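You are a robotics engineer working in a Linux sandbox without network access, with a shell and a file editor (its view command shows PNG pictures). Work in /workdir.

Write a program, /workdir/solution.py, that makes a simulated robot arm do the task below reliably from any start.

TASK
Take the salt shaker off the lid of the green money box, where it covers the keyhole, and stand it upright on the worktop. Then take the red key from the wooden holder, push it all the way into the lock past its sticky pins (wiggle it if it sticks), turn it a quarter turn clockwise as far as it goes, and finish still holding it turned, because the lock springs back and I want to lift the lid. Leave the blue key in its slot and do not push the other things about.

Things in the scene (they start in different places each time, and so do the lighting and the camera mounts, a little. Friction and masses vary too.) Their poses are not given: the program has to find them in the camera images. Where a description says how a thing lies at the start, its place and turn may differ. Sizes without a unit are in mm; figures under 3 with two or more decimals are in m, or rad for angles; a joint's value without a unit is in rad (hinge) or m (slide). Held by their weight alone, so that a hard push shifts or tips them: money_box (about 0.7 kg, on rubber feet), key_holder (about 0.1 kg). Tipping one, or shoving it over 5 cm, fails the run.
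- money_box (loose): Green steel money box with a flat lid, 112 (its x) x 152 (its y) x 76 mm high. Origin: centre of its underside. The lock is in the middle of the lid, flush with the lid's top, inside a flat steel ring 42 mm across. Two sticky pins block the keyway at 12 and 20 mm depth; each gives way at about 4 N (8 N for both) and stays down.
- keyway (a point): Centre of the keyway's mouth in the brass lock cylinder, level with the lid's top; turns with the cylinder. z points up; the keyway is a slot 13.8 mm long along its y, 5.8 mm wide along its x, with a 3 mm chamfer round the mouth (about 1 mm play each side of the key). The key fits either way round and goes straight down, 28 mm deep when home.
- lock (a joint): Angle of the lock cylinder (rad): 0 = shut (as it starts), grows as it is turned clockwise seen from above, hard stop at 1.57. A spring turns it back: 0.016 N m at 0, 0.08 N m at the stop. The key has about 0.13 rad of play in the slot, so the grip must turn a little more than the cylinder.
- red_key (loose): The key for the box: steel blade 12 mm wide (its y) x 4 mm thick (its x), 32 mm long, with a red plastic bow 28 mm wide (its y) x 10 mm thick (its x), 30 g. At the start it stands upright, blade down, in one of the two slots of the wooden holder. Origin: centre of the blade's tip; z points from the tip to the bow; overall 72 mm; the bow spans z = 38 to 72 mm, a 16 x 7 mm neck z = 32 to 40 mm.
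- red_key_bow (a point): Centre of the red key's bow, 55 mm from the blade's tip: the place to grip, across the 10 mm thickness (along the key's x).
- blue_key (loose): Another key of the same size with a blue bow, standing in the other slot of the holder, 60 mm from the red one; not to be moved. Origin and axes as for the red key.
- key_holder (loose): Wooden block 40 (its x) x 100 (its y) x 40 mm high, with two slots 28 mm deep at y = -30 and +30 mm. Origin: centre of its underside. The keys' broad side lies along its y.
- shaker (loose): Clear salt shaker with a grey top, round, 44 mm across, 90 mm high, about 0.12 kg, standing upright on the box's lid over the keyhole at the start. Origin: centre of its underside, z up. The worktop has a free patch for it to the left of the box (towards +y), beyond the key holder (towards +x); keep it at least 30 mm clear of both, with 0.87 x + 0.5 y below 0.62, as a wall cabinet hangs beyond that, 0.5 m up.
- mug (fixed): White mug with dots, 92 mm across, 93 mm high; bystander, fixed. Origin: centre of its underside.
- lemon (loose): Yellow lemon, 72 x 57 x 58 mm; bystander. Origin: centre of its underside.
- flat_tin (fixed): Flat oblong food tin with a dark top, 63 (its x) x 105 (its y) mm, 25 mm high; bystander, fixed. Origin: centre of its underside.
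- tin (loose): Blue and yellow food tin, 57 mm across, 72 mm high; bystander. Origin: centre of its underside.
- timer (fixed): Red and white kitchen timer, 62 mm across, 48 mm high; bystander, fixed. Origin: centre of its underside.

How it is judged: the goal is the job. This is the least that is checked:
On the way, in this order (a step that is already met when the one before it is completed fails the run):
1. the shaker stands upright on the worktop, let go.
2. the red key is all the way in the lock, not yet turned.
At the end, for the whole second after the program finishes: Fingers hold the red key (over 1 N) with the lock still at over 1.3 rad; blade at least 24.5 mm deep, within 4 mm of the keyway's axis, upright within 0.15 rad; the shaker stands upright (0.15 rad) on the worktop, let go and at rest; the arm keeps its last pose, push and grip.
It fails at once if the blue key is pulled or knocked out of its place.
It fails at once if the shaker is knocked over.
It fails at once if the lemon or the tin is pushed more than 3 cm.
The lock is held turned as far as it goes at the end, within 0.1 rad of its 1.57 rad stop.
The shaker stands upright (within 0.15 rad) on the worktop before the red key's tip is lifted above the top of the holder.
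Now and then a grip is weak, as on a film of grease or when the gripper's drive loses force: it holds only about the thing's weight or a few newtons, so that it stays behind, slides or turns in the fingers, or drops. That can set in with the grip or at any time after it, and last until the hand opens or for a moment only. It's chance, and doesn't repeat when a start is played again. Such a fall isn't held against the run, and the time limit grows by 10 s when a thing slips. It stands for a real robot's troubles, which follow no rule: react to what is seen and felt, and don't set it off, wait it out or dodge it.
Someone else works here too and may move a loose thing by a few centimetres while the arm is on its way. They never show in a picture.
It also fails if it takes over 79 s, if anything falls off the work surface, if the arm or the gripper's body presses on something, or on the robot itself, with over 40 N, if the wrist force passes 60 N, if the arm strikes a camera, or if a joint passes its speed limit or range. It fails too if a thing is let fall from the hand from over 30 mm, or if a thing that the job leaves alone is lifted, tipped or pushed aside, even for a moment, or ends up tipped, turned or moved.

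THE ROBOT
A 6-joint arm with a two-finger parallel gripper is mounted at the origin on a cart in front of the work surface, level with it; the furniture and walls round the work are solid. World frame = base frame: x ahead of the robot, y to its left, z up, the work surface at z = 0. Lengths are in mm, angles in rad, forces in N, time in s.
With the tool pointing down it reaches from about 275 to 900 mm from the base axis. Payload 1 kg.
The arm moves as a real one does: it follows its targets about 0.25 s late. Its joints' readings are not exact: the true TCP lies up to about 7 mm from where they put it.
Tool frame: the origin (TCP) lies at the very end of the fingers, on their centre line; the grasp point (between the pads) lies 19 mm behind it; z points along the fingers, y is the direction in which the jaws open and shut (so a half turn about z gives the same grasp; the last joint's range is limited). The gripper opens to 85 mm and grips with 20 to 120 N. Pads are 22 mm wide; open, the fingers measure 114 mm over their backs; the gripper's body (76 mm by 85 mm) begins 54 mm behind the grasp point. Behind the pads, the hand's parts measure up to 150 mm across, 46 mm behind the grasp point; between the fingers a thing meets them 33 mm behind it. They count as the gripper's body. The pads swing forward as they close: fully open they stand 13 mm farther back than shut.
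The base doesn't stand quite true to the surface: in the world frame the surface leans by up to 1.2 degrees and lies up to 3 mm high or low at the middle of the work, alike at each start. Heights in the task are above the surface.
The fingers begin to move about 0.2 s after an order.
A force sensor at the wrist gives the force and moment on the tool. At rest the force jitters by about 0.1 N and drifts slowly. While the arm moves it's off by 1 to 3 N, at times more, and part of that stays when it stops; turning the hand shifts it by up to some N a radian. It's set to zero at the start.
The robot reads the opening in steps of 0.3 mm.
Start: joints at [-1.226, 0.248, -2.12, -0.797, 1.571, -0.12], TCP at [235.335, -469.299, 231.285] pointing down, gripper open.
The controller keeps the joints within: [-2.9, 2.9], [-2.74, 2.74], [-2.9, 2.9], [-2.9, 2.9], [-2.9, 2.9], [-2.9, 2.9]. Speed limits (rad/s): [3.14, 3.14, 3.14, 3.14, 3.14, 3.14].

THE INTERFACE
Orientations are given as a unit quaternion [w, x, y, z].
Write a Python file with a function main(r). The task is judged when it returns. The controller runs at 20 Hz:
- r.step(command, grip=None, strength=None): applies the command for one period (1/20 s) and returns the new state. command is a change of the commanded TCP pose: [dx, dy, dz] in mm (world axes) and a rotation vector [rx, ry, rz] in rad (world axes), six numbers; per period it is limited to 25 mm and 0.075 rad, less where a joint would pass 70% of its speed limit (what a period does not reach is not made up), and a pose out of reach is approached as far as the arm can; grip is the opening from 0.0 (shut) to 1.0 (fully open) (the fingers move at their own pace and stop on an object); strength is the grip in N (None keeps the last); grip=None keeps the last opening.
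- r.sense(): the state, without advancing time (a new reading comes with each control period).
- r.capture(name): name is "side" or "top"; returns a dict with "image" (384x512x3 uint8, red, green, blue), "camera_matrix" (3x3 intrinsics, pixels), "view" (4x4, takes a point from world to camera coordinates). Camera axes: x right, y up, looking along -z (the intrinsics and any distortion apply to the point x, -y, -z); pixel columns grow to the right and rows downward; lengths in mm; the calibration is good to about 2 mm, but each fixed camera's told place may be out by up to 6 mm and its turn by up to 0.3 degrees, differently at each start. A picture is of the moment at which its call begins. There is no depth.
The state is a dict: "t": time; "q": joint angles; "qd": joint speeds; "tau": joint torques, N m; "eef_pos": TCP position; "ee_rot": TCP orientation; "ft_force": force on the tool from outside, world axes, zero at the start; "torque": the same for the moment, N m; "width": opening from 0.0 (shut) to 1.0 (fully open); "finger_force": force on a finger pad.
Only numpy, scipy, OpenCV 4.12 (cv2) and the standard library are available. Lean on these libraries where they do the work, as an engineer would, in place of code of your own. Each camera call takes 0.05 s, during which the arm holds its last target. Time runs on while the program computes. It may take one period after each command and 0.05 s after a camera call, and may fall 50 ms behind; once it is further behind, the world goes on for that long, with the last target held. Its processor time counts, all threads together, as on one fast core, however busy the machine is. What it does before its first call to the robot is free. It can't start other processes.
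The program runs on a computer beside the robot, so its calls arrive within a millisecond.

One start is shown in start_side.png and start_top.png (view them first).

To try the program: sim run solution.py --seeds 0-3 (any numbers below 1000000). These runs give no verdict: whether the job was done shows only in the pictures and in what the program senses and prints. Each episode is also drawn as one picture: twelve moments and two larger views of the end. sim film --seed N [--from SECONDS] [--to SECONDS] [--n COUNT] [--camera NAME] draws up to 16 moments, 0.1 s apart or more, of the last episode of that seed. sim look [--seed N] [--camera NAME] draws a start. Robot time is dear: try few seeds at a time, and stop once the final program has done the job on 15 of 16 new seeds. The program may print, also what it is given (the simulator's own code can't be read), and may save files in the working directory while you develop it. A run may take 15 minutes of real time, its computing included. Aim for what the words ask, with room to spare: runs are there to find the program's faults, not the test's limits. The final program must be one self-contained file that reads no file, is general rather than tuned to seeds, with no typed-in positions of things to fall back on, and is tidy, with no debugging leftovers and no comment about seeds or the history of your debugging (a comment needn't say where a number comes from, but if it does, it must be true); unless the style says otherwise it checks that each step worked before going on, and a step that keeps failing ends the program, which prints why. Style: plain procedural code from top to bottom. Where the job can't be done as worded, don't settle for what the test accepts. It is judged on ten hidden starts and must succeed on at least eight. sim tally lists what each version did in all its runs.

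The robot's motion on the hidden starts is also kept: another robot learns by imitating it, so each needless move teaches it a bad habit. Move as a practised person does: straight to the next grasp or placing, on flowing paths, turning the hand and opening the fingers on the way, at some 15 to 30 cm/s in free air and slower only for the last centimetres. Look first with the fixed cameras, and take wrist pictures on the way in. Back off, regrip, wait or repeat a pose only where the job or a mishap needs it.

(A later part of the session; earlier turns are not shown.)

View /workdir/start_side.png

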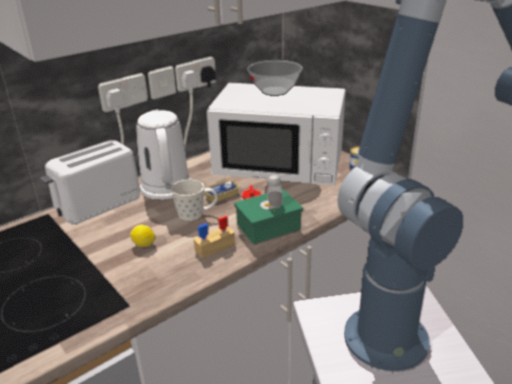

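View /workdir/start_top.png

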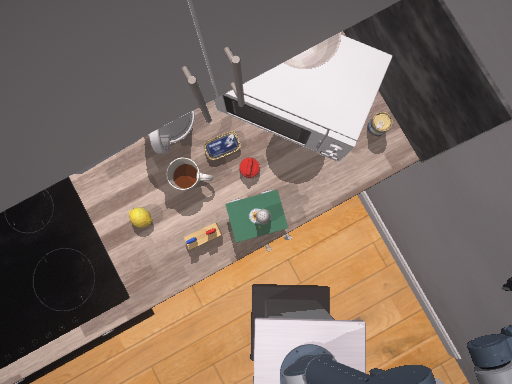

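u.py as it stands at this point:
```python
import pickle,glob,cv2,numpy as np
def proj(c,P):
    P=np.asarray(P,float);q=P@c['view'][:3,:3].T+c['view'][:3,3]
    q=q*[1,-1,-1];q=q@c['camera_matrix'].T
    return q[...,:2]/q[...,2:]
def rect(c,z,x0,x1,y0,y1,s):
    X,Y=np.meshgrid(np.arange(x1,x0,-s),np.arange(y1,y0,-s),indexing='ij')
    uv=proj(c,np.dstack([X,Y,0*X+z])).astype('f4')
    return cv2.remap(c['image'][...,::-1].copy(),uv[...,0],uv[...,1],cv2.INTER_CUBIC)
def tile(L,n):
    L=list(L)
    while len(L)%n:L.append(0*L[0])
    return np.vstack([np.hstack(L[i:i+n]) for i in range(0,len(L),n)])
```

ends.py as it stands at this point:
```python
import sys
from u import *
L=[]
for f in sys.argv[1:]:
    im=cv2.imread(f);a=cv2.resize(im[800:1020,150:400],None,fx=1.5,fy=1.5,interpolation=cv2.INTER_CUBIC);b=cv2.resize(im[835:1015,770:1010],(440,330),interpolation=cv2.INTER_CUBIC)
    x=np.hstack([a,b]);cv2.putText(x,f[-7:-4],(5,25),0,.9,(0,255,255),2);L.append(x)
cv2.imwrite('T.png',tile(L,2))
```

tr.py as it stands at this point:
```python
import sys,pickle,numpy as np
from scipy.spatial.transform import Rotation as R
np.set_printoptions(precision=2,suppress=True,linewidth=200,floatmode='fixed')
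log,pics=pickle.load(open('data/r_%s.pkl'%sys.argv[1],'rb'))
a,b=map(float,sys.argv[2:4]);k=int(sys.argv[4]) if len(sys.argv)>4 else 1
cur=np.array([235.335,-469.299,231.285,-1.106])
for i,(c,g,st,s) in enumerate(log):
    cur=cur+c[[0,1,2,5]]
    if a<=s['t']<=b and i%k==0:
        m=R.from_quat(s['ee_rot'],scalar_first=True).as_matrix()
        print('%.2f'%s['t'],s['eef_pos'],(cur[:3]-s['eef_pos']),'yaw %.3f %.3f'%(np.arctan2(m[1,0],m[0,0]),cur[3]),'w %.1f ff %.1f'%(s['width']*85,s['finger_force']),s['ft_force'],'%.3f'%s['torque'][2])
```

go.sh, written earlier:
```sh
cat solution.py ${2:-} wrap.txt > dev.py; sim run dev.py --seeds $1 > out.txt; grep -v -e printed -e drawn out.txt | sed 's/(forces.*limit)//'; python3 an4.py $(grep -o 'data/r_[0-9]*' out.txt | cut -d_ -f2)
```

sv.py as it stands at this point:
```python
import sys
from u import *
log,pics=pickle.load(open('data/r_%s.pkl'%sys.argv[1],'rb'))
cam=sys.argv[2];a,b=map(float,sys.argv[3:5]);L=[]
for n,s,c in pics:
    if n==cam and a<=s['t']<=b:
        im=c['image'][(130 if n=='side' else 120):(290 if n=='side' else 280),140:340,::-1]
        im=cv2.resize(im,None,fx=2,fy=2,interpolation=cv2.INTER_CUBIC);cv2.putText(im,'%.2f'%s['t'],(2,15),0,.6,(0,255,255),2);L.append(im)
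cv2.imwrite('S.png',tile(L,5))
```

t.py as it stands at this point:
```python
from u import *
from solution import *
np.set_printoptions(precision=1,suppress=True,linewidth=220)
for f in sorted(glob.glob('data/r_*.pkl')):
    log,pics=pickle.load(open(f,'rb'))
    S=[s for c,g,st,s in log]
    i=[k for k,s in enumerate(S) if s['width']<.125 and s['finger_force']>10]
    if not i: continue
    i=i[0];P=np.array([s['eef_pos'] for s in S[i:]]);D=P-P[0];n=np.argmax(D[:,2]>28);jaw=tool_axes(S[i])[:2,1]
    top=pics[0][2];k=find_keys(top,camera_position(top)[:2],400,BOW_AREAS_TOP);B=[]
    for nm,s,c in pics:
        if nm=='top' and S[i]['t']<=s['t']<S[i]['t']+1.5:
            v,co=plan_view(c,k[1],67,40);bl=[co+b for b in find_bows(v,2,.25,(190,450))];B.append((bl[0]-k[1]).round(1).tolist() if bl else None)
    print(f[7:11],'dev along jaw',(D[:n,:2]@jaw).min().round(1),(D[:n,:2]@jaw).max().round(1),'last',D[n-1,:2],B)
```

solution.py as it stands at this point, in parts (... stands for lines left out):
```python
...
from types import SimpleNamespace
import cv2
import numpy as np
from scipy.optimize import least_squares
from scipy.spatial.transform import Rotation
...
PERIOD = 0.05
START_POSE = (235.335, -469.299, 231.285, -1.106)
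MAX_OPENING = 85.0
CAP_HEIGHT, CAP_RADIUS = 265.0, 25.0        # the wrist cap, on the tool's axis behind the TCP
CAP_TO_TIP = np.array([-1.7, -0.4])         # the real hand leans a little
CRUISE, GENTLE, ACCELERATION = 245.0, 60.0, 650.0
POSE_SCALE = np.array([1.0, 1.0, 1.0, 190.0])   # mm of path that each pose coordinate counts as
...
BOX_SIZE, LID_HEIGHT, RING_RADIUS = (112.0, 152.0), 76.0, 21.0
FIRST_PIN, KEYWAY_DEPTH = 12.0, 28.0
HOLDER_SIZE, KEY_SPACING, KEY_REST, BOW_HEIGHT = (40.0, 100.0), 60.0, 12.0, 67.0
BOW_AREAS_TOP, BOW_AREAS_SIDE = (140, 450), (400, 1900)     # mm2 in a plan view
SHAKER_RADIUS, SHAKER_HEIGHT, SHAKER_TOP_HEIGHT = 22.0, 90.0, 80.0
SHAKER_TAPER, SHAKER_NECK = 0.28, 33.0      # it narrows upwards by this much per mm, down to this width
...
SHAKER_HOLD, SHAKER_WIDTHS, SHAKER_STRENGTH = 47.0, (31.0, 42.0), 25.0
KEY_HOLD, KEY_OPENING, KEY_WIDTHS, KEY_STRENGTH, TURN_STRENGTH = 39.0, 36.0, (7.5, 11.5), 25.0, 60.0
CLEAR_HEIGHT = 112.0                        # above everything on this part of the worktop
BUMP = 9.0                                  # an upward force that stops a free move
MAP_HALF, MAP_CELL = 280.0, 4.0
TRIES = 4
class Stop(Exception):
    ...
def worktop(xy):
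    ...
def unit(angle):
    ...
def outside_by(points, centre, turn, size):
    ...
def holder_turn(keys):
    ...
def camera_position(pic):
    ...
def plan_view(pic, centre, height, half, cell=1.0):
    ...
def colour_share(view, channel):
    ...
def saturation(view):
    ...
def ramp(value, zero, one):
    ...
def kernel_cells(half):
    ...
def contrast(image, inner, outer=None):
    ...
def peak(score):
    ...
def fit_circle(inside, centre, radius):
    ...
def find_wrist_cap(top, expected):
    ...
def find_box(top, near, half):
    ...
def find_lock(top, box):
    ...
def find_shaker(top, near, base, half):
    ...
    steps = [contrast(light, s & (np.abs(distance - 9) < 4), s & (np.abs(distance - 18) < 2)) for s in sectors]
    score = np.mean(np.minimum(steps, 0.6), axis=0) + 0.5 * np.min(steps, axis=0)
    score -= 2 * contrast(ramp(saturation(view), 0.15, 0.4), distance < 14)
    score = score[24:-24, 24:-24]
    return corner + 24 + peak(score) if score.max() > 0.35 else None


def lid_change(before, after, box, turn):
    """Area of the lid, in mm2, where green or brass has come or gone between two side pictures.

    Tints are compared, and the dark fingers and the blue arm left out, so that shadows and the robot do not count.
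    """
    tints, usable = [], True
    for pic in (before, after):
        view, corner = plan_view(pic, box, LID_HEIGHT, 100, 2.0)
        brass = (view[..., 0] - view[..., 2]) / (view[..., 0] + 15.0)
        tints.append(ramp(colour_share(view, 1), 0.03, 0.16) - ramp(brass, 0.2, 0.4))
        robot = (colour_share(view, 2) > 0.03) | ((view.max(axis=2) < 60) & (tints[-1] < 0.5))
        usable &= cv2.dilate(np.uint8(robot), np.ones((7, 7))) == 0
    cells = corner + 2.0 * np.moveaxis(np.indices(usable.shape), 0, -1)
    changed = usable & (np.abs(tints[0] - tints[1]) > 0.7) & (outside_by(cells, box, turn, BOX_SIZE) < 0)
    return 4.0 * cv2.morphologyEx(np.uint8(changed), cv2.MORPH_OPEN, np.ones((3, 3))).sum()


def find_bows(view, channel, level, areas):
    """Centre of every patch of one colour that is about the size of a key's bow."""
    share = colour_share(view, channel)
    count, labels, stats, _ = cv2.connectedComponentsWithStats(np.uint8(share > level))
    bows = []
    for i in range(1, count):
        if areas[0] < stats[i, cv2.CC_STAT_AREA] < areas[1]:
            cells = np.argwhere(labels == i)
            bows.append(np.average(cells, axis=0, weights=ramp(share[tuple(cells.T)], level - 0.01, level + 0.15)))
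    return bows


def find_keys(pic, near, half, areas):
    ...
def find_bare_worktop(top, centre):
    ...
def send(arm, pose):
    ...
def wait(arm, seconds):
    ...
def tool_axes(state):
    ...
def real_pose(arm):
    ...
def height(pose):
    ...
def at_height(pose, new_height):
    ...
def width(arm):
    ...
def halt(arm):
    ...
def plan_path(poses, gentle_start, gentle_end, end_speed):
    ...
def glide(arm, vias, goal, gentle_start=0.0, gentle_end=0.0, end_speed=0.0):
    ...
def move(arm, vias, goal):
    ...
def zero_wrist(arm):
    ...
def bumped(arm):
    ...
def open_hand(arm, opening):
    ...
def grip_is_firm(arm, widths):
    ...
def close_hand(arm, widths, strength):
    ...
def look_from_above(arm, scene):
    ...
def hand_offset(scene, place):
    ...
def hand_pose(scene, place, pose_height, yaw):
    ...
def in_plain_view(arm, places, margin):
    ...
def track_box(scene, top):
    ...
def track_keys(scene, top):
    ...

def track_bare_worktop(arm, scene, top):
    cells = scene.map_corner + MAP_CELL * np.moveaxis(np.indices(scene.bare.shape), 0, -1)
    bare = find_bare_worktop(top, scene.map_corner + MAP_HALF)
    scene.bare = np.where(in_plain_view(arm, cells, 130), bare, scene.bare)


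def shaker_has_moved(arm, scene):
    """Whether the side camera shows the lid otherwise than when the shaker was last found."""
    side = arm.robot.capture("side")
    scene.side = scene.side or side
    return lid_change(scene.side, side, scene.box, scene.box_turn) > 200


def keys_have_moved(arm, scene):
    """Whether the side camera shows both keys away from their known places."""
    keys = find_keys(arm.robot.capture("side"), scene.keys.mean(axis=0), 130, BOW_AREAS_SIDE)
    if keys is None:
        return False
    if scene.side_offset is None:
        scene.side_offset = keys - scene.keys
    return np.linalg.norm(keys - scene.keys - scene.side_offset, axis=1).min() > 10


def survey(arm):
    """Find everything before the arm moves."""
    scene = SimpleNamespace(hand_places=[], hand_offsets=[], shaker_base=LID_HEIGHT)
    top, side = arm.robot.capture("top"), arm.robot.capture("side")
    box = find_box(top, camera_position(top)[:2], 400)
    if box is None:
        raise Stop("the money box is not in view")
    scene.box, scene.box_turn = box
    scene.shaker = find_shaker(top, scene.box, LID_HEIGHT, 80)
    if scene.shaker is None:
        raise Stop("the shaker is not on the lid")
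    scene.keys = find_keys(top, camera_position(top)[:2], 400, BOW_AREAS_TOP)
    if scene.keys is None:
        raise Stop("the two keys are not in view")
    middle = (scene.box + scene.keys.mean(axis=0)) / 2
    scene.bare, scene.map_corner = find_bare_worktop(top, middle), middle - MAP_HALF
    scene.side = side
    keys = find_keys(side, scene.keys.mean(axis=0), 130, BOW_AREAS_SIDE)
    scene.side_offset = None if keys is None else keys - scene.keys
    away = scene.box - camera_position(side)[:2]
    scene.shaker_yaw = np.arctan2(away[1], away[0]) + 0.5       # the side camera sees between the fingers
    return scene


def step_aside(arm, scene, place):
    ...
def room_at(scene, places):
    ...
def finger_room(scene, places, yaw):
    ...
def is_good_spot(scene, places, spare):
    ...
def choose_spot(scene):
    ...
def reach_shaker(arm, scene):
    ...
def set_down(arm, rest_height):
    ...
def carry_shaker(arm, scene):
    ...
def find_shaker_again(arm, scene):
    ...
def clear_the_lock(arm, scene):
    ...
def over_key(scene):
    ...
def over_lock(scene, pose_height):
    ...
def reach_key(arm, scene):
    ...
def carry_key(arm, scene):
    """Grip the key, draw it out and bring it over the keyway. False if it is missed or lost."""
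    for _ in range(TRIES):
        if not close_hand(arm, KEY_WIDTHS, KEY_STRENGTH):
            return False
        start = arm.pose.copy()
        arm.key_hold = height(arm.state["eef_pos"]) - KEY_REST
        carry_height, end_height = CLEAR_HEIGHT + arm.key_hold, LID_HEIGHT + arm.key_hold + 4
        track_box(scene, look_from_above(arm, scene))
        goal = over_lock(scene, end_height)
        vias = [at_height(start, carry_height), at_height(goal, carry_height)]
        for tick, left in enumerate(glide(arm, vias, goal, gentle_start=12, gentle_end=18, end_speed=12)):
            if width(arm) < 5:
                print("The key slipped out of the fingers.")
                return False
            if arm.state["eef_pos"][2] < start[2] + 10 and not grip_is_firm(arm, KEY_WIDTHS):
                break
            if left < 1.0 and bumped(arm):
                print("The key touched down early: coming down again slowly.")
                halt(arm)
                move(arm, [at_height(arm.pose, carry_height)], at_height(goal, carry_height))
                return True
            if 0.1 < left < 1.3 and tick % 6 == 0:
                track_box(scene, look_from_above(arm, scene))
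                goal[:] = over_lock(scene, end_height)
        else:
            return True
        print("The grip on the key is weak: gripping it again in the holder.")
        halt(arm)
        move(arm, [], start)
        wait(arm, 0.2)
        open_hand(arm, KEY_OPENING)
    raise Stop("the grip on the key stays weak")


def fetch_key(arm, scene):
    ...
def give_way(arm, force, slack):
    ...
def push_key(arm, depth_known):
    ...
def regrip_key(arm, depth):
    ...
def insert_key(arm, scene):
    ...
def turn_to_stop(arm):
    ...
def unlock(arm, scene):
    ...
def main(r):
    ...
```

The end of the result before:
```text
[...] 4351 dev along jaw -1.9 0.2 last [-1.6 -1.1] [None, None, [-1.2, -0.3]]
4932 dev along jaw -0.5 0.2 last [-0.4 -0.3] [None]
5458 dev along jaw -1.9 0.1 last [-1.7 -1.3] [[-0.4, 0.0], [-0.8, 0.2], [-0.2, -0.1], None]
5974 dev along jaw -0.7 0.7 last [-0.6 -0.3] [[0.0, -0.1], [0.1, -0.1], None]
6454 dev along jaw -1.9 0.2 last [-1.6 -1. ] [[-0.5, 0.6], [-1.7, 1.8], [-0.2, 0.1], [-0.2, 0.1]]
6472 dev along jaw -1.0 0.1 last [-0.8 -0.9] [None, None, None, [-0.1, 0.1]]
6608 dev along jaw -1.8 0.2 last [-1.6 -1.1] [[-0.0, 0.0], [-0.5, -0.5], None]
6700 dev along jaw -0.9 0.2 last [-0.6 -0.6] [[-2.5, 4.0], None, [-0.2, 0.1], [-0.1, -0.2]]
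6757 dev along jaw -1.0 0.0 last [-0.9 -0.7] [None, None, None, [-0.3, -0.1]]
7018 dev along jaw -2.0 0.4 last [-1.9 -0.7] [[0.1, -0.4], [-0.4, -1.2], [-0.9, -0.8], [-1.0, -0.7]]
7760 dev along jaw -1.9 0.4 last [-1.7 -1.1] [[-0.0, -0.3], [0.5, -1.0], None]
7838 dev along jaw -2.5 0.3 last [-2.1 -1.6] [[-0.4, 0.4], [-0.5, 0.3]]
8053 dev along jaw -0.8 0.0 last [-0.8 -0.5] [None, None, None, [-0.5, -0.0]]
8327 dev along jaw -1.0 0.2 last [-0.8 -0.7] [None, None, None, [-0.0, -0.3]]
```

```bash
cd /workdir; cat > t.py <<'E'
from u import *
from solution import *
L=[]
for name in('0110','1108'):
    log,pics=pickle.load(open('data/r_%s.pkl'%name,'rb'))
    top=pics[0][2];side=pics[1][2];box,bt=find_box(top,camera_position(top)[:2],400)
    for n,s,c in [p for p in pics if p[0]=='side'][:6]:
        v,_=plan_view(c,box,76,100,2/3.2);v=v[::-1,::-1,::-1].clip(0,255).astype('u1').copy()
        cv2.putText(v,'%.2f %d'%(s['t'],lid_change(side,c,box,bt)),(3,18),0,.6,(0,255,255),2);L.append(v)
cv2.imwrite('T.png',tile(L,6))
E
python3 t.py
```

View /workdir/T.png

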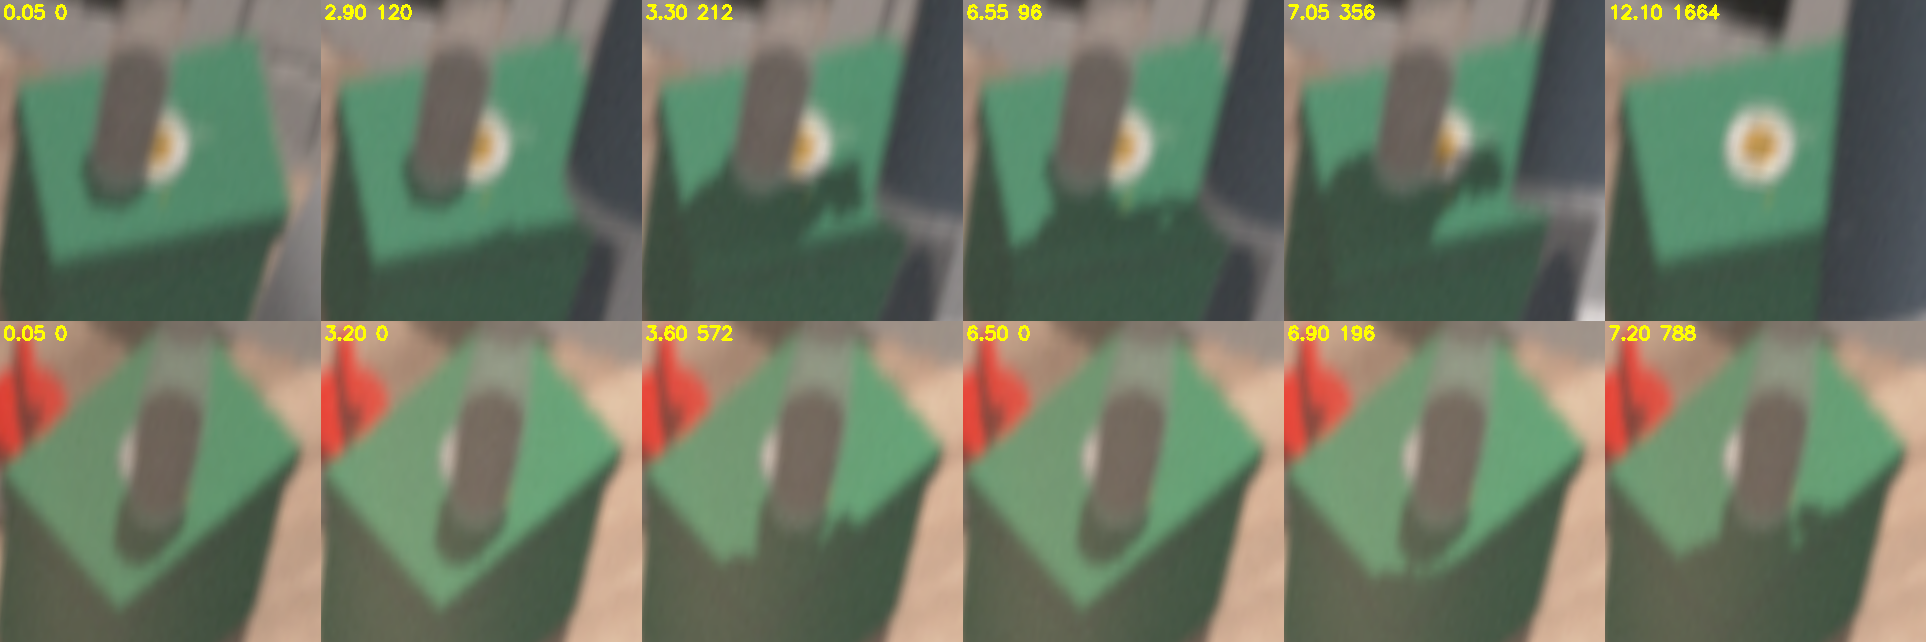

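```bash
cd /workdir; python3 - <<'E'
s=open('solution.py').read()
def rep(a,b):
    global s
    assert s.count(a)==1,(s.count(a),a)
    s=s.replace(a,b)
a=s.index('def lid_change');b=s.index('def find_bows')
s=s[:a]+'''def lid_uncovered(before, after, place):
    """Area round place, in mm2, where green or brass has come into view between two side pictures.

    The arm and its shadow can only hide these colours, so they do not count.
    """
    colours = []
    for pic in (before, after):
        view, _ = plan_view(pic, place, LID_HEIGHT, 50, 2.0)
        brass = (view[..., 0] - view[..., 2]) / (view[..., 0] + 15.0)
        colours.append(np.array([ramp(colour_share(view, 1), 0.02, 0.14), ramp(brass, 0.2, 0.4)]))
    uncovered = np.uint8((colours[1] - colours[0]).max(axis=0) > 0.7)
    return 4.0 * cv2.morphologyEx(uncovered, cv2.MORPH_OPEN, np.ones((3, 3))).sum()


'''+s[b:]
a=s.index('def shaker_has_moved');b=s.index('def survey')
s=s[:a]+'''def shaker_has_moved(arm, scene):
    """Whether the side camera shows the shaker gone from its first place, unless that is known already."""
    return scene.side is not None and lid_uncovered(scene.side, arm.robot.capture("side"), scene.shaker) > 150


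def keys_have_moved(arm, scene):
    """Whether the side camera shows both keys away from their known places, unless they were looked for again."""
    if scene.side_offset is None:
        return False
    keys = find_keys(arm.robot.capture("side"), scene.keys.mean(axis=0), 130, BOW_AREAS_SIDE)
    return keys is not None and np.linalg.norm(keys - scene.keys - scene.side_offset, axis=1).min() > 10


'''+s[b:]
rep("""        start = arm.pose.copy()
        arm.key_hold = height(arm.state["eef_pos"]) - KEY_REST
""","""        start = real_pose(arm)
        send(arm, start)
        arm.key_hold = height(start) - KEY_REST
""")
rep("gentle_start=12, gentle_end=18","gentle_start=30, gentle_end=18")
open('solution.py','w').write(s)
E
cat > t.py <<'E'
from u import *
from solution import *
for f in sorted(glob.glob('data/r_*.pkl')):
    log,pics=pickle.load(open(f,'rb'))
    top=pics[0][2];side=pics[1][2]
    box,bt=find_box(top,camera_position(top)[:2],400);sh=find_shaker(top,box,76,80)
    tg=min([s['t'] for c,g,st,s in log if g==0]+[99])
    sim=[]
    for du,dv in((10,0),(-10,0),(7,-3),(-7,3),(0,-6),(0,6)):
        sim.append(int(lid_uncovered(side,dict(side,image=np.roll(side['image'],(dv,du),(0,1))),sh)))
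    print(f[7:11],'max before',max(int(lid_uncovered(side,c,sh)) for n,s,c in pics[2:] if n=='side' and s['t']<=tg),'gone',[int(lid_uncovered(side,c,sh)) for n,s,c in pics[2:] if n=='side' and tg+1.5<s['t']<tg+6][:1],'shifted',sim)
E
python3 t.py; bash go.sh 215; bash go.sh 209
```

```text
0110 max before 0 gone [1052] shifted [1444, 1464, 1384, 1336, 1628, 708]
1108 max before 0 gone [] shifted [1516, 1668, 1180, 1072, 864, 296]
1404 max before 0 gone [1752] shifted [2632, 1624, 2320, 676, 3004, 1964]
2542 max before 0 gone [1484] shifted [1812, 2280, 1368, 1780, 1272, 728]
2683 max before 0 gone [] shifted [2048, 2844, 2144, 1756, 2824, 188]
2815 max before 0 gone [1772] shifted [2732, 2268, 2020, 1108, 2544, 1056]
3012 max before 0 gone [784] shifted [1384, 1512, 1380, 1320, 1508, 744]
3047 max before 0 gone [964] shifted [1524, 1520, 1180, 1020, 1112, 208]
3230 max before 0 gone [] shifted [1504, 1872, 1644, 1300, 1204, 104]
3447 max before 0 gone [2116] shifted [2356, 1476, 2316, 476, 3496, 596]
4061 max before 0 gone [1536] shifted [1604, 2664, 1792, 1520, 2012, 156]
4351 max before 0 gone [1880] shifted [2272, 2292, 1848, 2016, 2164, 2080]
4932 max before 0 gone [1740] shifted [1784, 2604, 1984, 1480, 1704, 108]
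5458 max before 0 gone [2360] shifted [1804, 2428, 2028, 2004, 2584, 1268]
5974 max before 0 gone [1780] shifted [3000, 580, 2856, 420, 2368, 496]
6454 max before 0 gone [1456] shifted [2096, 2512, 1716, 1460, 1924, 552]
6472 max before 0 gone [1704] shifted [1960, 1744, 1828, 1664, 1992, 1312]
6608 max before 0 gone [856] shifted [1396, 1356, 1032, 824, 1208, 508]
6700 max before 0 gone [1280] shifted [1676, 1640, 1372, 1148, 1108, 424]
6757 max before 0 gone [444] shifted [2384, 2340, 1936, 1308, 1716, 368]
7018 max before 0 gone [1336] shifted [2056, 856, 2536, 624, 2280, 1056]
7760 max before 0 gone [1652] shifted [1340, 2028, 1520, 1292, 1780, 656]
7838 max before 0 gone [] shifted [1560, 1616, 1148, 1048, 1076, 960]
8053 max before 0 gone [2004] shifted [2524, 1316, 2004, 880, 2808, 1540]
8327 max before 0 gone [1968] shifted [2720, 1996, 2928, 972, 3868, 536]
seed 215: ran (18.65 s)
  peaks : {'wrist_N': 20.2, 'joint_speed': 0.4}
    Done: the shaker stands on the worktop and the key is held turned against the stop.
    LOG data/r_1108
1 run
1108 box (array([-0.06, -0.08]), np.float64(0.012)) blue [-0.31 -0.34] shift [ 0.13 -0.31] F [ 0.17 -0.18  0.39] mouthF 0.1 depth 26.9 turn 1.853 Mz 0.23 ff 65 t 17.2
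seed 209: ran (18.65 s)
  peaks : {'wrist_N': 14.23, 'joint_speed': 0.41}
    Done: the shaker stands on the worktop and the key is held turned against the stop.
    LOG data/r_0110
1 run
0110 box (array([0.04, 0.38]), np.float64(0.001)) blue [-0.02 -0.3 ] shift [-0.2  0. ] F [ 0.22  0.11 -0.23] mouthF 0.2 depth 26.6 turn 1.861 Mz 0.26 ff 65 t 17.2
```

```bash
cd /workdir; sim run solution.py --seeds 300-307 | sed 's/(forces.*limit)//' | grep -v -e printed -e drawn; python3 ends.py pics/film_*_30[0-7].png
```

View /workdir/T.png

```text
seed 300: ran (20.65 s)
  peaks : {'wrist_N': 17.59, 'joint_speed': 0.44}
    The shaker slides in the fingers: putting it back to grip it again.
    Done: the shaker stands on the worktop and the key is held turned against the stop.
seed 301: ran (18.1 s)
  peaks : {'wrist_N': 14.8, 'joint_speed': 0.4}
    Done: the shaker stands on the worktop and the key is held turned against the stop.
seed 302: ran (19.6 s)
  peaks : {'wrist_N': 21.39, 'joint_speed': 0.4}
    Done: the shaker stands on the worktop and the key is held turned against the stop.
seed 303: ran (18.85 s)
  peaks : {'wrist_N': 19.2, 'joint_speed': 0.4}
    Done: the shaker stands on the worktop and the key is held turned against the stop.
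seed 304: ran (18.7 s)
  peaks : {'wrist_N': 18.96, 'joint_speed': 0.41}
    Done: the shaker stands on the worktop and the key is held turned against the stop.
seed 305: ran (18.55 s)
  peaks : {'wrist_N': 20.52, 'joint_speed': 0.4}
    Done: the shaker stands on the worktop and the key is held turned against the stop.
seed 306: ran (19.25 s)
  peaks : {'wrist_N': 19.25, 'joint_speed': 0.4}
    Done: the shaker stands on the worktop and the key is held turned against the stop.
seed 307: ran (19.4 s)
  peaks : {'wrist_N': 37.23, 'joint_speed': 0.27}
    The grip on the key is weak: gripping it again in the holder.
    Stopped: the key does not go into the lock (stuck).
8 run
```

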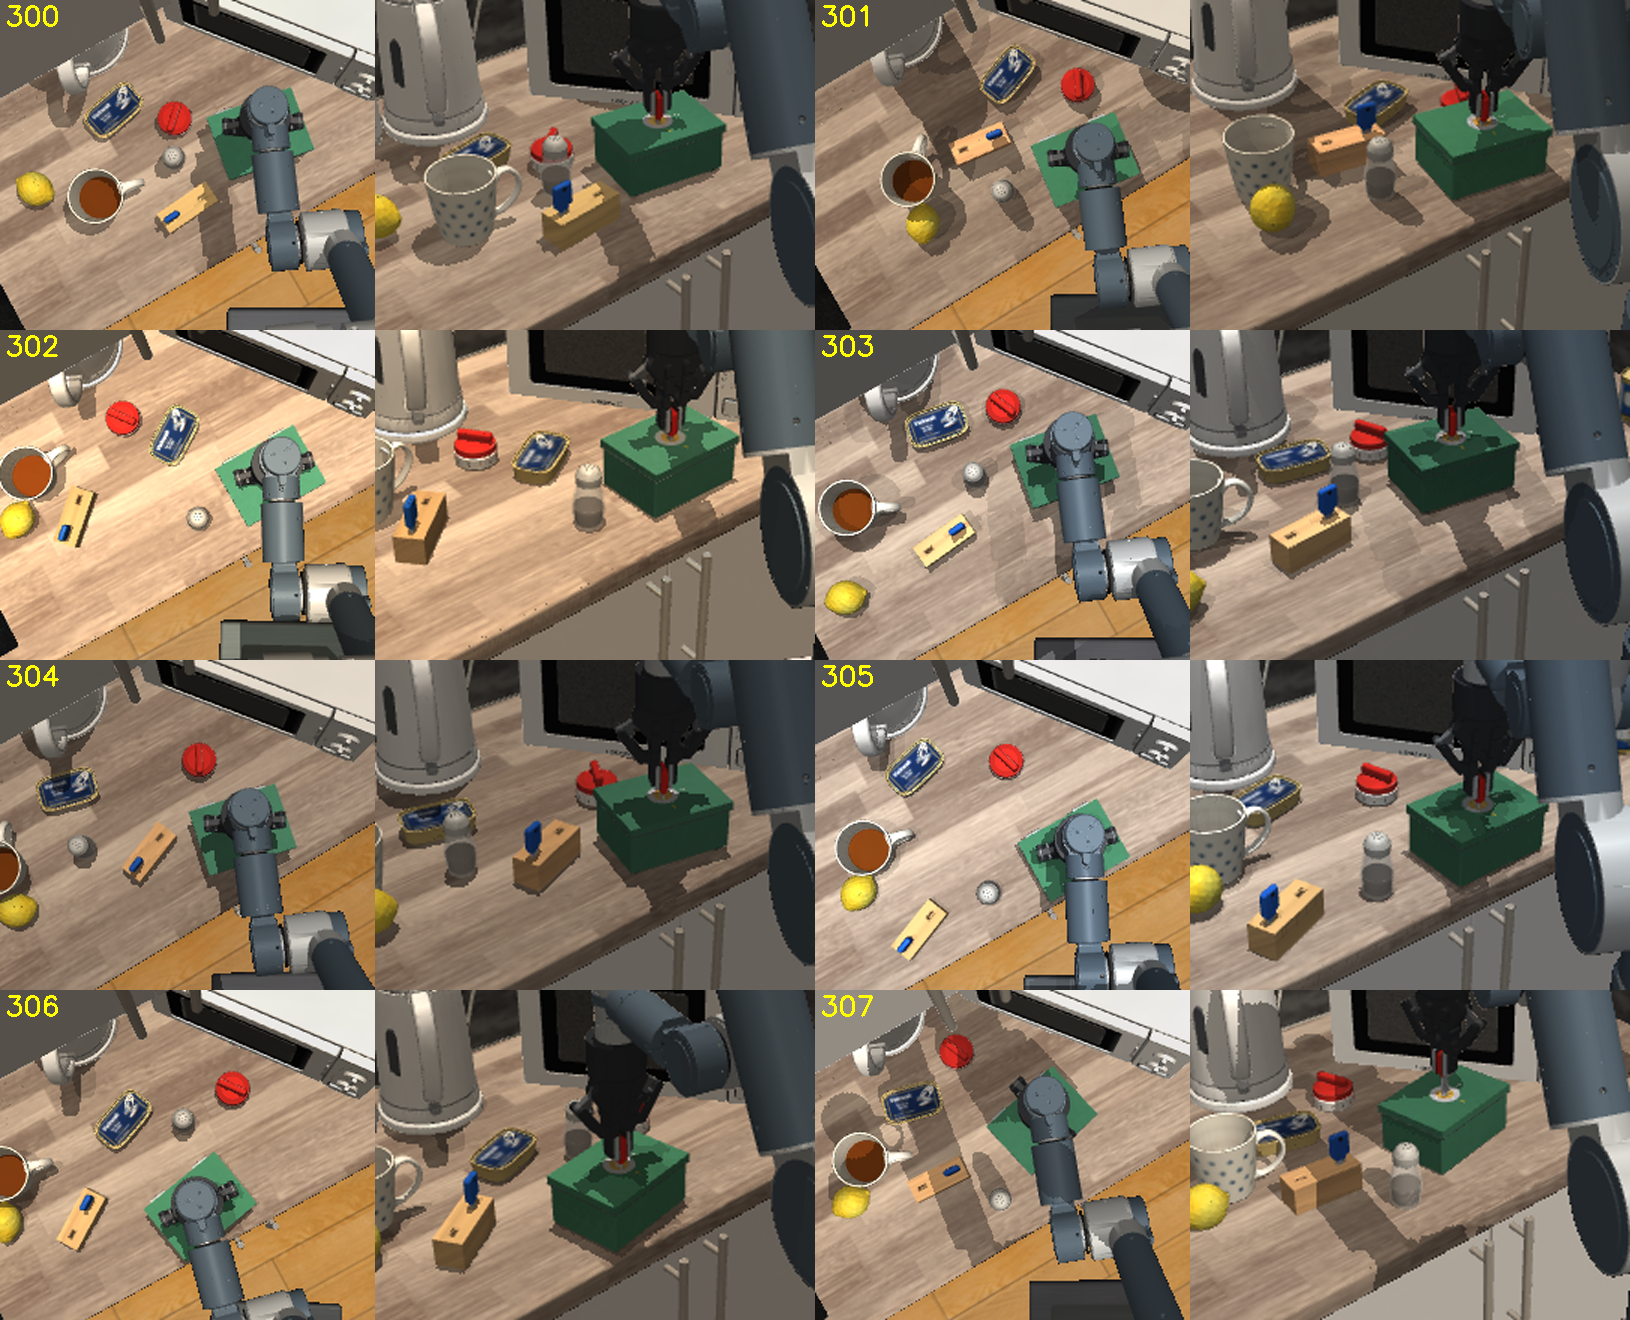

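```bash
cd /workdir; sim film --seed 307 --from 9 --to 17 --n 16 --camera side; bash go.sh 307
```

```text
picture: /workdir/pics/part_0_307.png
seed 307: ran (20.05 s)
  peaks : {'wrist_N': 18.07, 'joint_speed': 0.4}
    Done: the shaker stands on the worktop and the key is held turned against the stop.
    LOG data/r_7970
1 run
7970 box (array([-0.3, -0.1]), np.float64(0.001)) blue [0.39 0.31] shift [-2.84 -1.66] F [-0.11 -0.08 -0.03] mouthF 13.3 depth 27.0 turn 1.857 Mz 0.25 ff 65 t 18.6
```

View /workdir/pics/part_0_307.png

```bash
cd /workdir; python3 tr.py 7970 11.3 15.5 1
```

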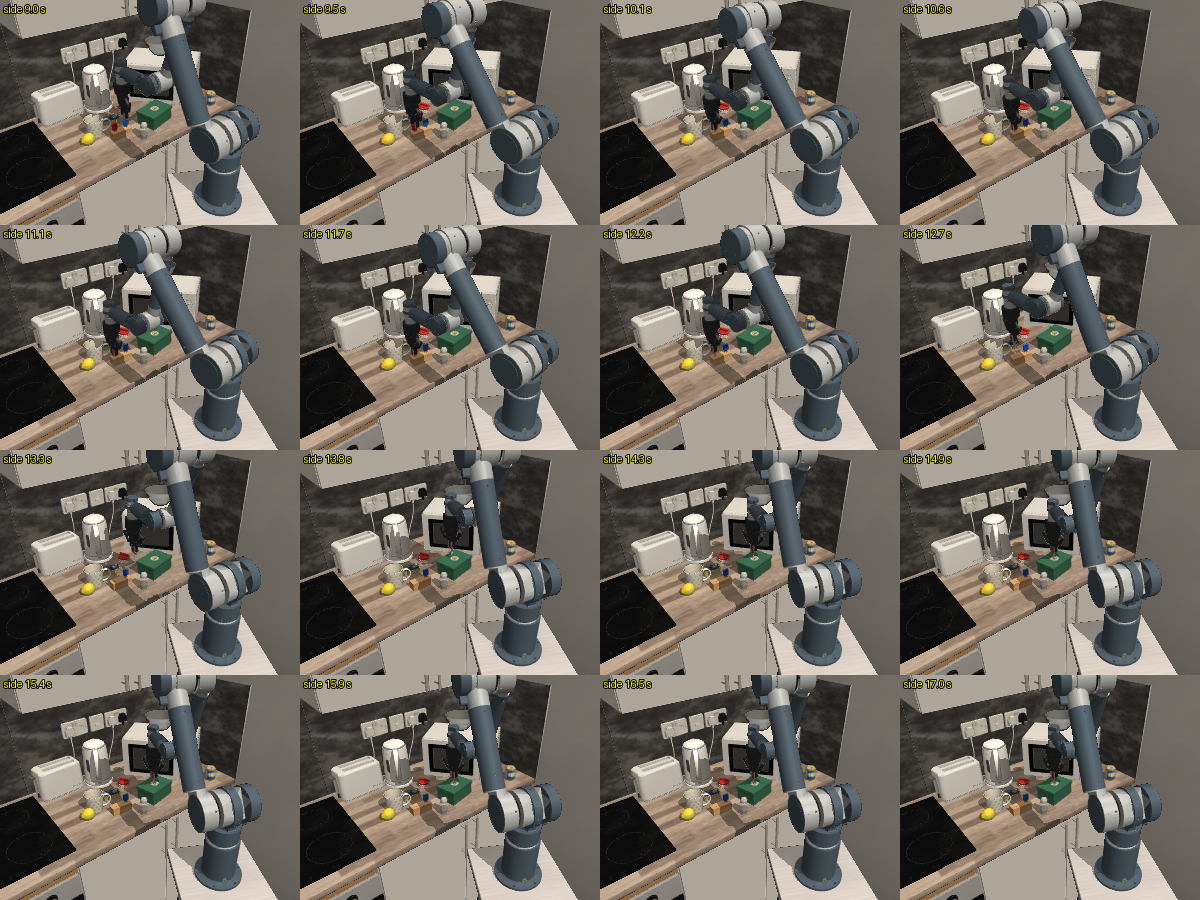

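```text
11.30 [431.56 350.96 127.70] [ 16.23 -30.92  27.98] yaw 2.053 2.084 w 9.6 ff 30.1 [ 1.15 -0.69 -0.23] 0.016
11.35 [434.04 346.97 135.62] [ 19.34 -37.50  20.32] yaw 2.059 2.098 w 9.6 ff 30.1 [-1.31 -0.02 -0.02] 0.020
11.40 [437.24 341.31 142.15] [ 21.72 -42.42  13.84] yaw 2.067 2.112 w 9.6 ff 30.1 [-0.94  0.56  0.14] 0.016
11.45 [441.52 334.30 147.24] [ 23.04 -45.98   8.81] yaw 2.077 2.126 w 9.6 ff 30.1 [-0.11  0.10 -0.08] 0.017
11.50 [446.81 326.50 151.33] [ 23.34 -48.77   4.78] yaw 2.087 2.139 w 9.6 ff 30.1 [ 0.01 -0.58 -0.38] 0.020
11.60 [457.36 308.27 155.79] [ 23.99 -51.69   0.43] yaw 2.109 2.167 w 9.6 ff 30.1 [ 0.13 -2.37  0.04] 0.028
11.65 [461.48 299.75 156.51] [ 25.46 -53.73  -0.22] yaw 2.121 2.181 w 9.6 ff 30.1 [ 0.51 -0.10 -0.50] 0.005
11.70 [466.21 290.48 157.11] [ 26.33 -55.04  -0.77] yaw 2.135 2.195 w 9.6 ff 30.1 [-0.82  0.90  0.01] 0.017
11.75 [472.34 279.42 157.64] [ 25.79 -54.56  -1.24] yaw 2.148 2.209 w 9.6 ff 30.1 [ 0.08 -0.87  0.25] 0.015
11.80 [478.06 268.79 157.97] [ 25.66 -54.50  -1.51] yaw 2.162 2.223 w 9.6 ff 30.1 [-0.58 -0.31  0.20] 0.016
11.85 [483.86 257.92 158.18] [ 25.46 -54.20  -1.66] yaw 2.175 2.236 w 9.6 ff 30.1 [ 0.24 -0.37  0.20] 0.019
11.95 [494.39 236.10 157.87] [ 26.12 -53.58  -1.27] yaw 2.202 2.264 w 9.6 ff 30.1 [ 0.57 -2.00 -0.35] 0.020
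12.00 [498.44 226.64 157.56] [ 27.46 -54.28  -1.45] yaw 2.215 2.277 w 9.6 ff 30.1 [-1.33 -1.05  0.11] 0.021
12.05 [503.02 216.86 157.70] [ 27.49 -53.24  -2.86] yaw 2.230 2.289 w 9.6 ff 30.1 [-1.12  0.24 -1.25] 0.015
12.10 [509.43 205.59 158.66] [ 24.88 -49.16  -5.93] yaw 2.243 2.298 w 9.6 ff 30.1 [-0.49 -0.73  0.07] 0.017
12.15 [515.73 195.39 159.50] [ 21.39 -44.28  -9.88] yaw 2.256 2.305 w 9.6 ff 30.1 [-0.97 -0.49  1.15] 0.008
12.20 [521.12 185.45 159.05] [ 17.65 -37.45 -13.26] yaw 2.268 2.309 w 9.6 ff 30.1 [-0.87 -0.16 -0.40] 0.020
12.30 [528.39 168.77 154.89] [ 11.01 -21.95 -15.59] yaw 2.288 2.311 w 9.6 ff 30.1 [-0.07 -2.02  0.18] 0.005
12.35 [530.59 162.80 152.21] [  8.83 -15.98 -15.90] yaw 2.295 2.311 w 9.6 ff 30.1 [-0.31 -1.97  0.03] 0.022
12.40 [533.08 158.70 150.05] [  6.34 -11.89 -16.74] yaw 2.301 2.311 w 9.6 ff 30.1 [-0.27 -1.38  0.29] 0.022
12.45 [535.27 155.52 147.24] [  4.16  -8.71 -16.93] yaw 2.304 2.311 w 9.6 ff 30.1 [ 0.12 -0.77 -0.27] 0.027
12.50 [536.43 153.07 143.56] [  3.00  -6.26 -16.15] yaw 2.307 2.311 w 9.6 ff 30.1 [ 0.85 -0.44 -1.10] 0.019
12.55 [537.53 151.45 140.04] [  1.90  -4.64 -14.49] yaw 2.309 2.311 w 9.6 ff 30.1 [ 0.84 -0.39 -0.16] 0.025
12.60 [538.80 150.28 137.06] [  0.63  -3.47 -12.23] yaw 2.310 2.311 w 9.6 ff 30.1 [ 0.63 -0.61 -0.41] 0.019
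12.65 [539.73 149.48 134.27] [ -0.29  -2.67 -10.03] yaw 2.311 2.311 w 9.1 ff 64.0 [ 0.04 -0.06 -0.24] 0.012
12.70 [540.17 148.85 131.75] [-0.73 -2.04 -8.12] yaw 2.311 2.311 w 9.1 ff 64.0 [ 0.22 -0.20 -0.62] 0.012
12.75 [540.07 148.35 129.52] [-0.64 -1.54 -6.49] yaw 2.311 2.311 w 9.1 ff 64.0 [-0.35 -0.64 -0.79] 0.014
12.80 [539.88 147.97 127.71] [-0.45 -1.16 -5.28] yaw 2.311 2.311 w 9.1 ff 64.0 [-0.00 -0.86 -0.76] 0.018
12.85 [539.83 147.69 126.39] [-0.40 -0.89 -4.56] yaw 2.311 2.311 w 9.1 ff 64.0 [-0.11 -0.88 -0.83] 0.010
12.90 [539.84 147.51 125.37] [-0.41 -0.70 -4.13] yaw 2.311 2.311 w 9.1 ff 64.0 [-0.09 -0.74 -0.53] 0.019
12.95 [539.83 147.37 124.46] [-0.40 -0.56 -3.83] yaw 2.311 2.311 w 9.1 ff 64.0 [ 0.07 -0.66 -0.34] 0.026
13.00 [539.77 147.25 123.62] [-0.34 -0.44 -3.59] yaw 2.311 2.311 w 9.1 ff 64.0 [-0.17 -1.10 -0.76] 0.020
13.05 [539.72 147.16 122.84] [-0.29 -0.35 -3.40] yaw 2.311 2.311 w 9.1 ff 64.0 [ 0.00 -0.78 -0.47] 0.012
13.10 [539.67 147.09 122.10] [-0.24 -0.29 -3.27] yaw 2.311 2.311 w 9.1 ff 64.0 [-0.08 -0.37 -0.18] 0.012
13.15 [539.63 147.05 121.40] [-0.21 -0.24 -3.16] yaw 2.311 2.311 w 9.1 ff 64.0 [-0.09 -0.47 -0.39] 0.013
13.20 [539.60 147.00 120.72] [-0.17 -0.19 -3.09] yaw 2.311 2.311 w 9.1 ff 64.1 [-0.23 -0.68 -0.33] 0.009
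13.25 [539.60 146.72 120.13] [-0.17  0.08 -3.10] yaw 2.311 2.311 w 9.1 ff 64.5 [-0.98 -1.29  1.22] 0.007
13.30 [539.68 146.43 119.68] [-0.27  0.38 -3.24] yaw 2.311 2.311 w 9.1 ff 64.8 [-2.39 -1.85  3.28] 0.007
13.35 [539.77 146.12 119.26] [-0.41  0.66 -3.42] yaw 2.310 2.311 w 9.1 ff 65.0 [-3.65 -2.69  5.31] -0.001
13.40 [539.85 145.79 118.82] [-0.60  0.94 -3.59] yaw 2.310 2.311 w 9.1 ff 65.3 [-4.86 -3.65  7.28] -0.001
13.45 [539.99 145.70 118.58] [-0.88  0.94 -0.26] yaw 2.310 2.311 w 9.1 ff 65.8 [-7.00 -3.99 11.01] 0.007
13.50 [540.07 145.64 118.43] [-1.19  0.90 -0.34] yaw 2.310 2.311 w 9.1 ff 66.1 [-8.20 -4.47 13.31] 0.001
13.55 [540.05 145.61 118.43] [-1.41  0.83 -0.51] yaw 2.310 2.311 w 9.1 ff 66.0 [-7.64 -4.27 12.10] 0.004
13.60 [540.03 145.60 118.42] [-1.64  0.72 -0.49] yaw 2.310 2.311 w 9.1 ff 66.0 [-7.32 -4.33 12.29] 0.002
13.65 [540.01 145.58 118.42] [-1.85  0.63 -0.50] yaw 2.310 2.311 w 9.1 ff 66.1 [-7.10 -4.06 12.54] 0.010
13.70 [539.97 145.56 118.42] [-2.04  0.55 -0.49] yaw 2.310 2.311 w 9.1 ff 66.2 [-6.50 -3.84 12.42] 0.005
13.75 [539.90 145.52 118.39] [-2.17  0.51 -0.47] yaw 2.310 2.311 w 9.1 ff 66.2 [-6.04 -3.87 12.48] 0.002
13.80 [539.85 145.49 118.38] [-2.31  0.45 -0.49] yaw 2.310 2.311 w 9.1 ff 66.2 [-5.74 -3.63 12.42] 0.013
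13.85 [539.77 145.45 118.36] [-2.42  0.40 -0.48] yaw 2.310 2.311 w 9.1 ff 66.2 [-5.26 -3.55 12.37] 0.003
13.90 [539.72 145.41 118.36] [-2.52  0.35 -0.49] yaw 2.310 2.311 w 9.1 ff 66.2 [-4.72 -3.42 11.98] 0.004
13.95 [539.62 145.37 118.31] [-2.42  0.31 -0.46] yaw 2.310 2.311 w 9.1 ff 66.2 [-4.68 -3.24 11.93] 0.010
14.00 [539.57 145.34 118.31] [-2.51  0.27 -0.50] yaw 2.310 2.311 w 9.1 ff 66.2 [-4.28 -3.16 11.85] 0.008
14.05 [539.47 145.31 118.29] [-2.42  0.24 -0.48] yaw 2.310 2.311 w 9.1 ff 66.1 [-3.93 -2.87 11.12] 0.009
14.10 [539.39 145.28 118.29] [-2.45  0.21 -0.50] yaw 2.310 2.311 w 9.1 ff 66.0 [-3.32 -2.81 10.68] 0.010
14.15 [539.31 145.25 118.27] [-2.47  0.18 -0.48] yaw 2.310 2.311 w 9.1 ff 65.9 [-3.11 -2.72 10.20] 0.012
14.20 [539.24 145.23 118.24] [-2.47  0.15 -0.47] yaw 2.310 2.311 w 9.1 ff 65.9 [-2.91 -2.42  9.97] 0.008
14.25 [539.17 145.21 118.22] [-2.49  0.13 -0.48] yaw 2.310 2.311 w 9.1 ff 65.9 [-2.68 -2.30  9.59] 0.008
14.30 [539.10 145.19 118.20] [-2.49  0.11 -0.48] yaw 2.310 2.311 w 9.1 ff 65.8 [-2.46 -2.20  9.48] 0.012
14.35 [539.03 145.18 118.18] [-2.49  0.09 -0.47] yaw 2.310 2.311 w 9.1 ff 65.8 [-2.06 -2.07  9.10] 0.011
14.40 [538.23 145.32 117.40] [-1.73 -0.08  0.28] yaw 2.310 2.349 w 9.1 ff 64.3 [ 0.44 -1.63  0.28] 0.014
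14.45 [536.12 145.43 115.32] [ 0.38 -0.21  0.85] yaw 2.313 2.311 w 9.1 ff 64.3 [-0.92 -0.01 -2.55] 0.012
14.50 [536.31 145.19 115.92] [ 0.18  0.03 -1.24] yaw 2.317 2.311 w 9.1 ff 64.3 [-0.46 -0.89 -0.33] 0.009
14.55 [536.77 145.56 116.33] [-0.28 -0.34 -3.16] yaw 2.318 2.311 w 9.1 ff 64.3 [0.44 0.37 0.53] 0.022
14.60 [535.88 145.19 115.47] [ 0.61  0.05 -3.79] yaw 2.318 2.311 w 9.1 ff 64.3 [-0.13 -1.06 -1.46] 0.017
14.65 [536.36 145.27 115.90] [ 0.13 -0.03 -5.73] yaw 2.317 2.311 w 9.1 ff 64.3 [-0.14 -0.55 -0.68] 0.009
14.70 [537.23 145.70 116.23] [-0.74 -0.47 -7.55] yaw 2.316 2.311 w 9.1 ff 64.3 [ 0.30 -0.09  0.63] 0.017
14.75 [537.28 145.39 115.06] [-0.79 -0.16 -7.89] yaw 2.314 2.311 w 9.1 ff 64.3 [-0.06 -0.90  0.04] 0.013
14.80 [536.79 145.46 113.24] [-0.30 -0.23 -7.56] yaw 2.313 2.311 w 9.1 ff 64.3 [-0.36 -0.80 -0.33] 0.023
14.85 [536.55 145.48 111.55] [-0.06 -0.25 -7.37] yaw 2.313 2.311 w 9.1 ff 64.3 [-0.36 -0.65 -0.65] 0.015
14.90 [536.63 145.31 110.00] [-0.14 -0.08 -7.32] yaw 2.312 2.311 w 9.1 ff 64.3 [-0.05 -0.26 -0.56] 0.017
14.95 [537.01 145.48 108.91] [-0.52 -0.25 -7.73] yaw 2.312 2.311 w 9.1 ff 64.8 [-0.93 -1.10  2.74] 0.018
15.00 [537.81 145.50 108.23] [-1.33 -0.26 -8.55] yaw 2.312 2.311 w 9.1 ff 64.8 [-1.14 -1.59  4.16] 0.005
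15.05 [537.78 145.48 106.58] [-1.31 -0.26 -8.41] yaw 2.311 2.311 w 9.1 ff 64.9 [-0.45 -0.75  4.09] 0.025
15.10 [537.76 145.49 104.99] [-1.29 -0.27 -8.31] yaw 2.311 2.311 w 9.1 ff 64.9 [ 0.14 -1.27  3.76] 0.028
15.15 [537.75 145.48 103.41] [-1.28 -0.26 -7.13] yaw 2.311 2.311 w 9.1 ff 64.9 [ 0.50 -1.40  3.97] 0.016
15.20 [537.67 145.48 101.77] [-1.20 -0.26 -5.89] yaw 2.311 2.311 w 9.1 ff 64.9 [ 1.09 -1.21  3.43] 0.022
15.25 [537.75 145.47 100.68] [-1.27 -0.26 -5.21] yaw 2.311 2.311 w 9.1 ff 65.4 [-1.12 -1.42  7.02] 0.014
15.30 [537.75 145.49  99.76] [-1.28 -0.28 -4.68] yaw 2.311 2.311 w 9.1 ff 65.4 [-1.37 -1.10  7.62] 0.016
15.35 [537.76 145.47  98.84] [-1.32 -0.26 -4.16] yaw 2.311 2.311 w 9.1 ff 65.4 [-1.35 -1.03  7.02] 0.019
15.40 [537.76 145.49  98.18] [-1.34 -0.28 -3.90] yaw 2.311 2.311 w 9.1 ff 65.4 [-1.53 -1.02  7.39] 0.015
15.45 [537.77 145.47  97.55] [-1.38 -0.27 -3.68] yaw 2.311 2.311 w 9.1 ff 65.4 [-1.40 -1.41  7.30] 0.015
15.50 [537.77 145.48  97.02] [-1.41 -0.28 -3.55] yaw 2.311 2.311 w 9.1 ff 65.4 [-1.19 -1.29  7.10] 0.024
```

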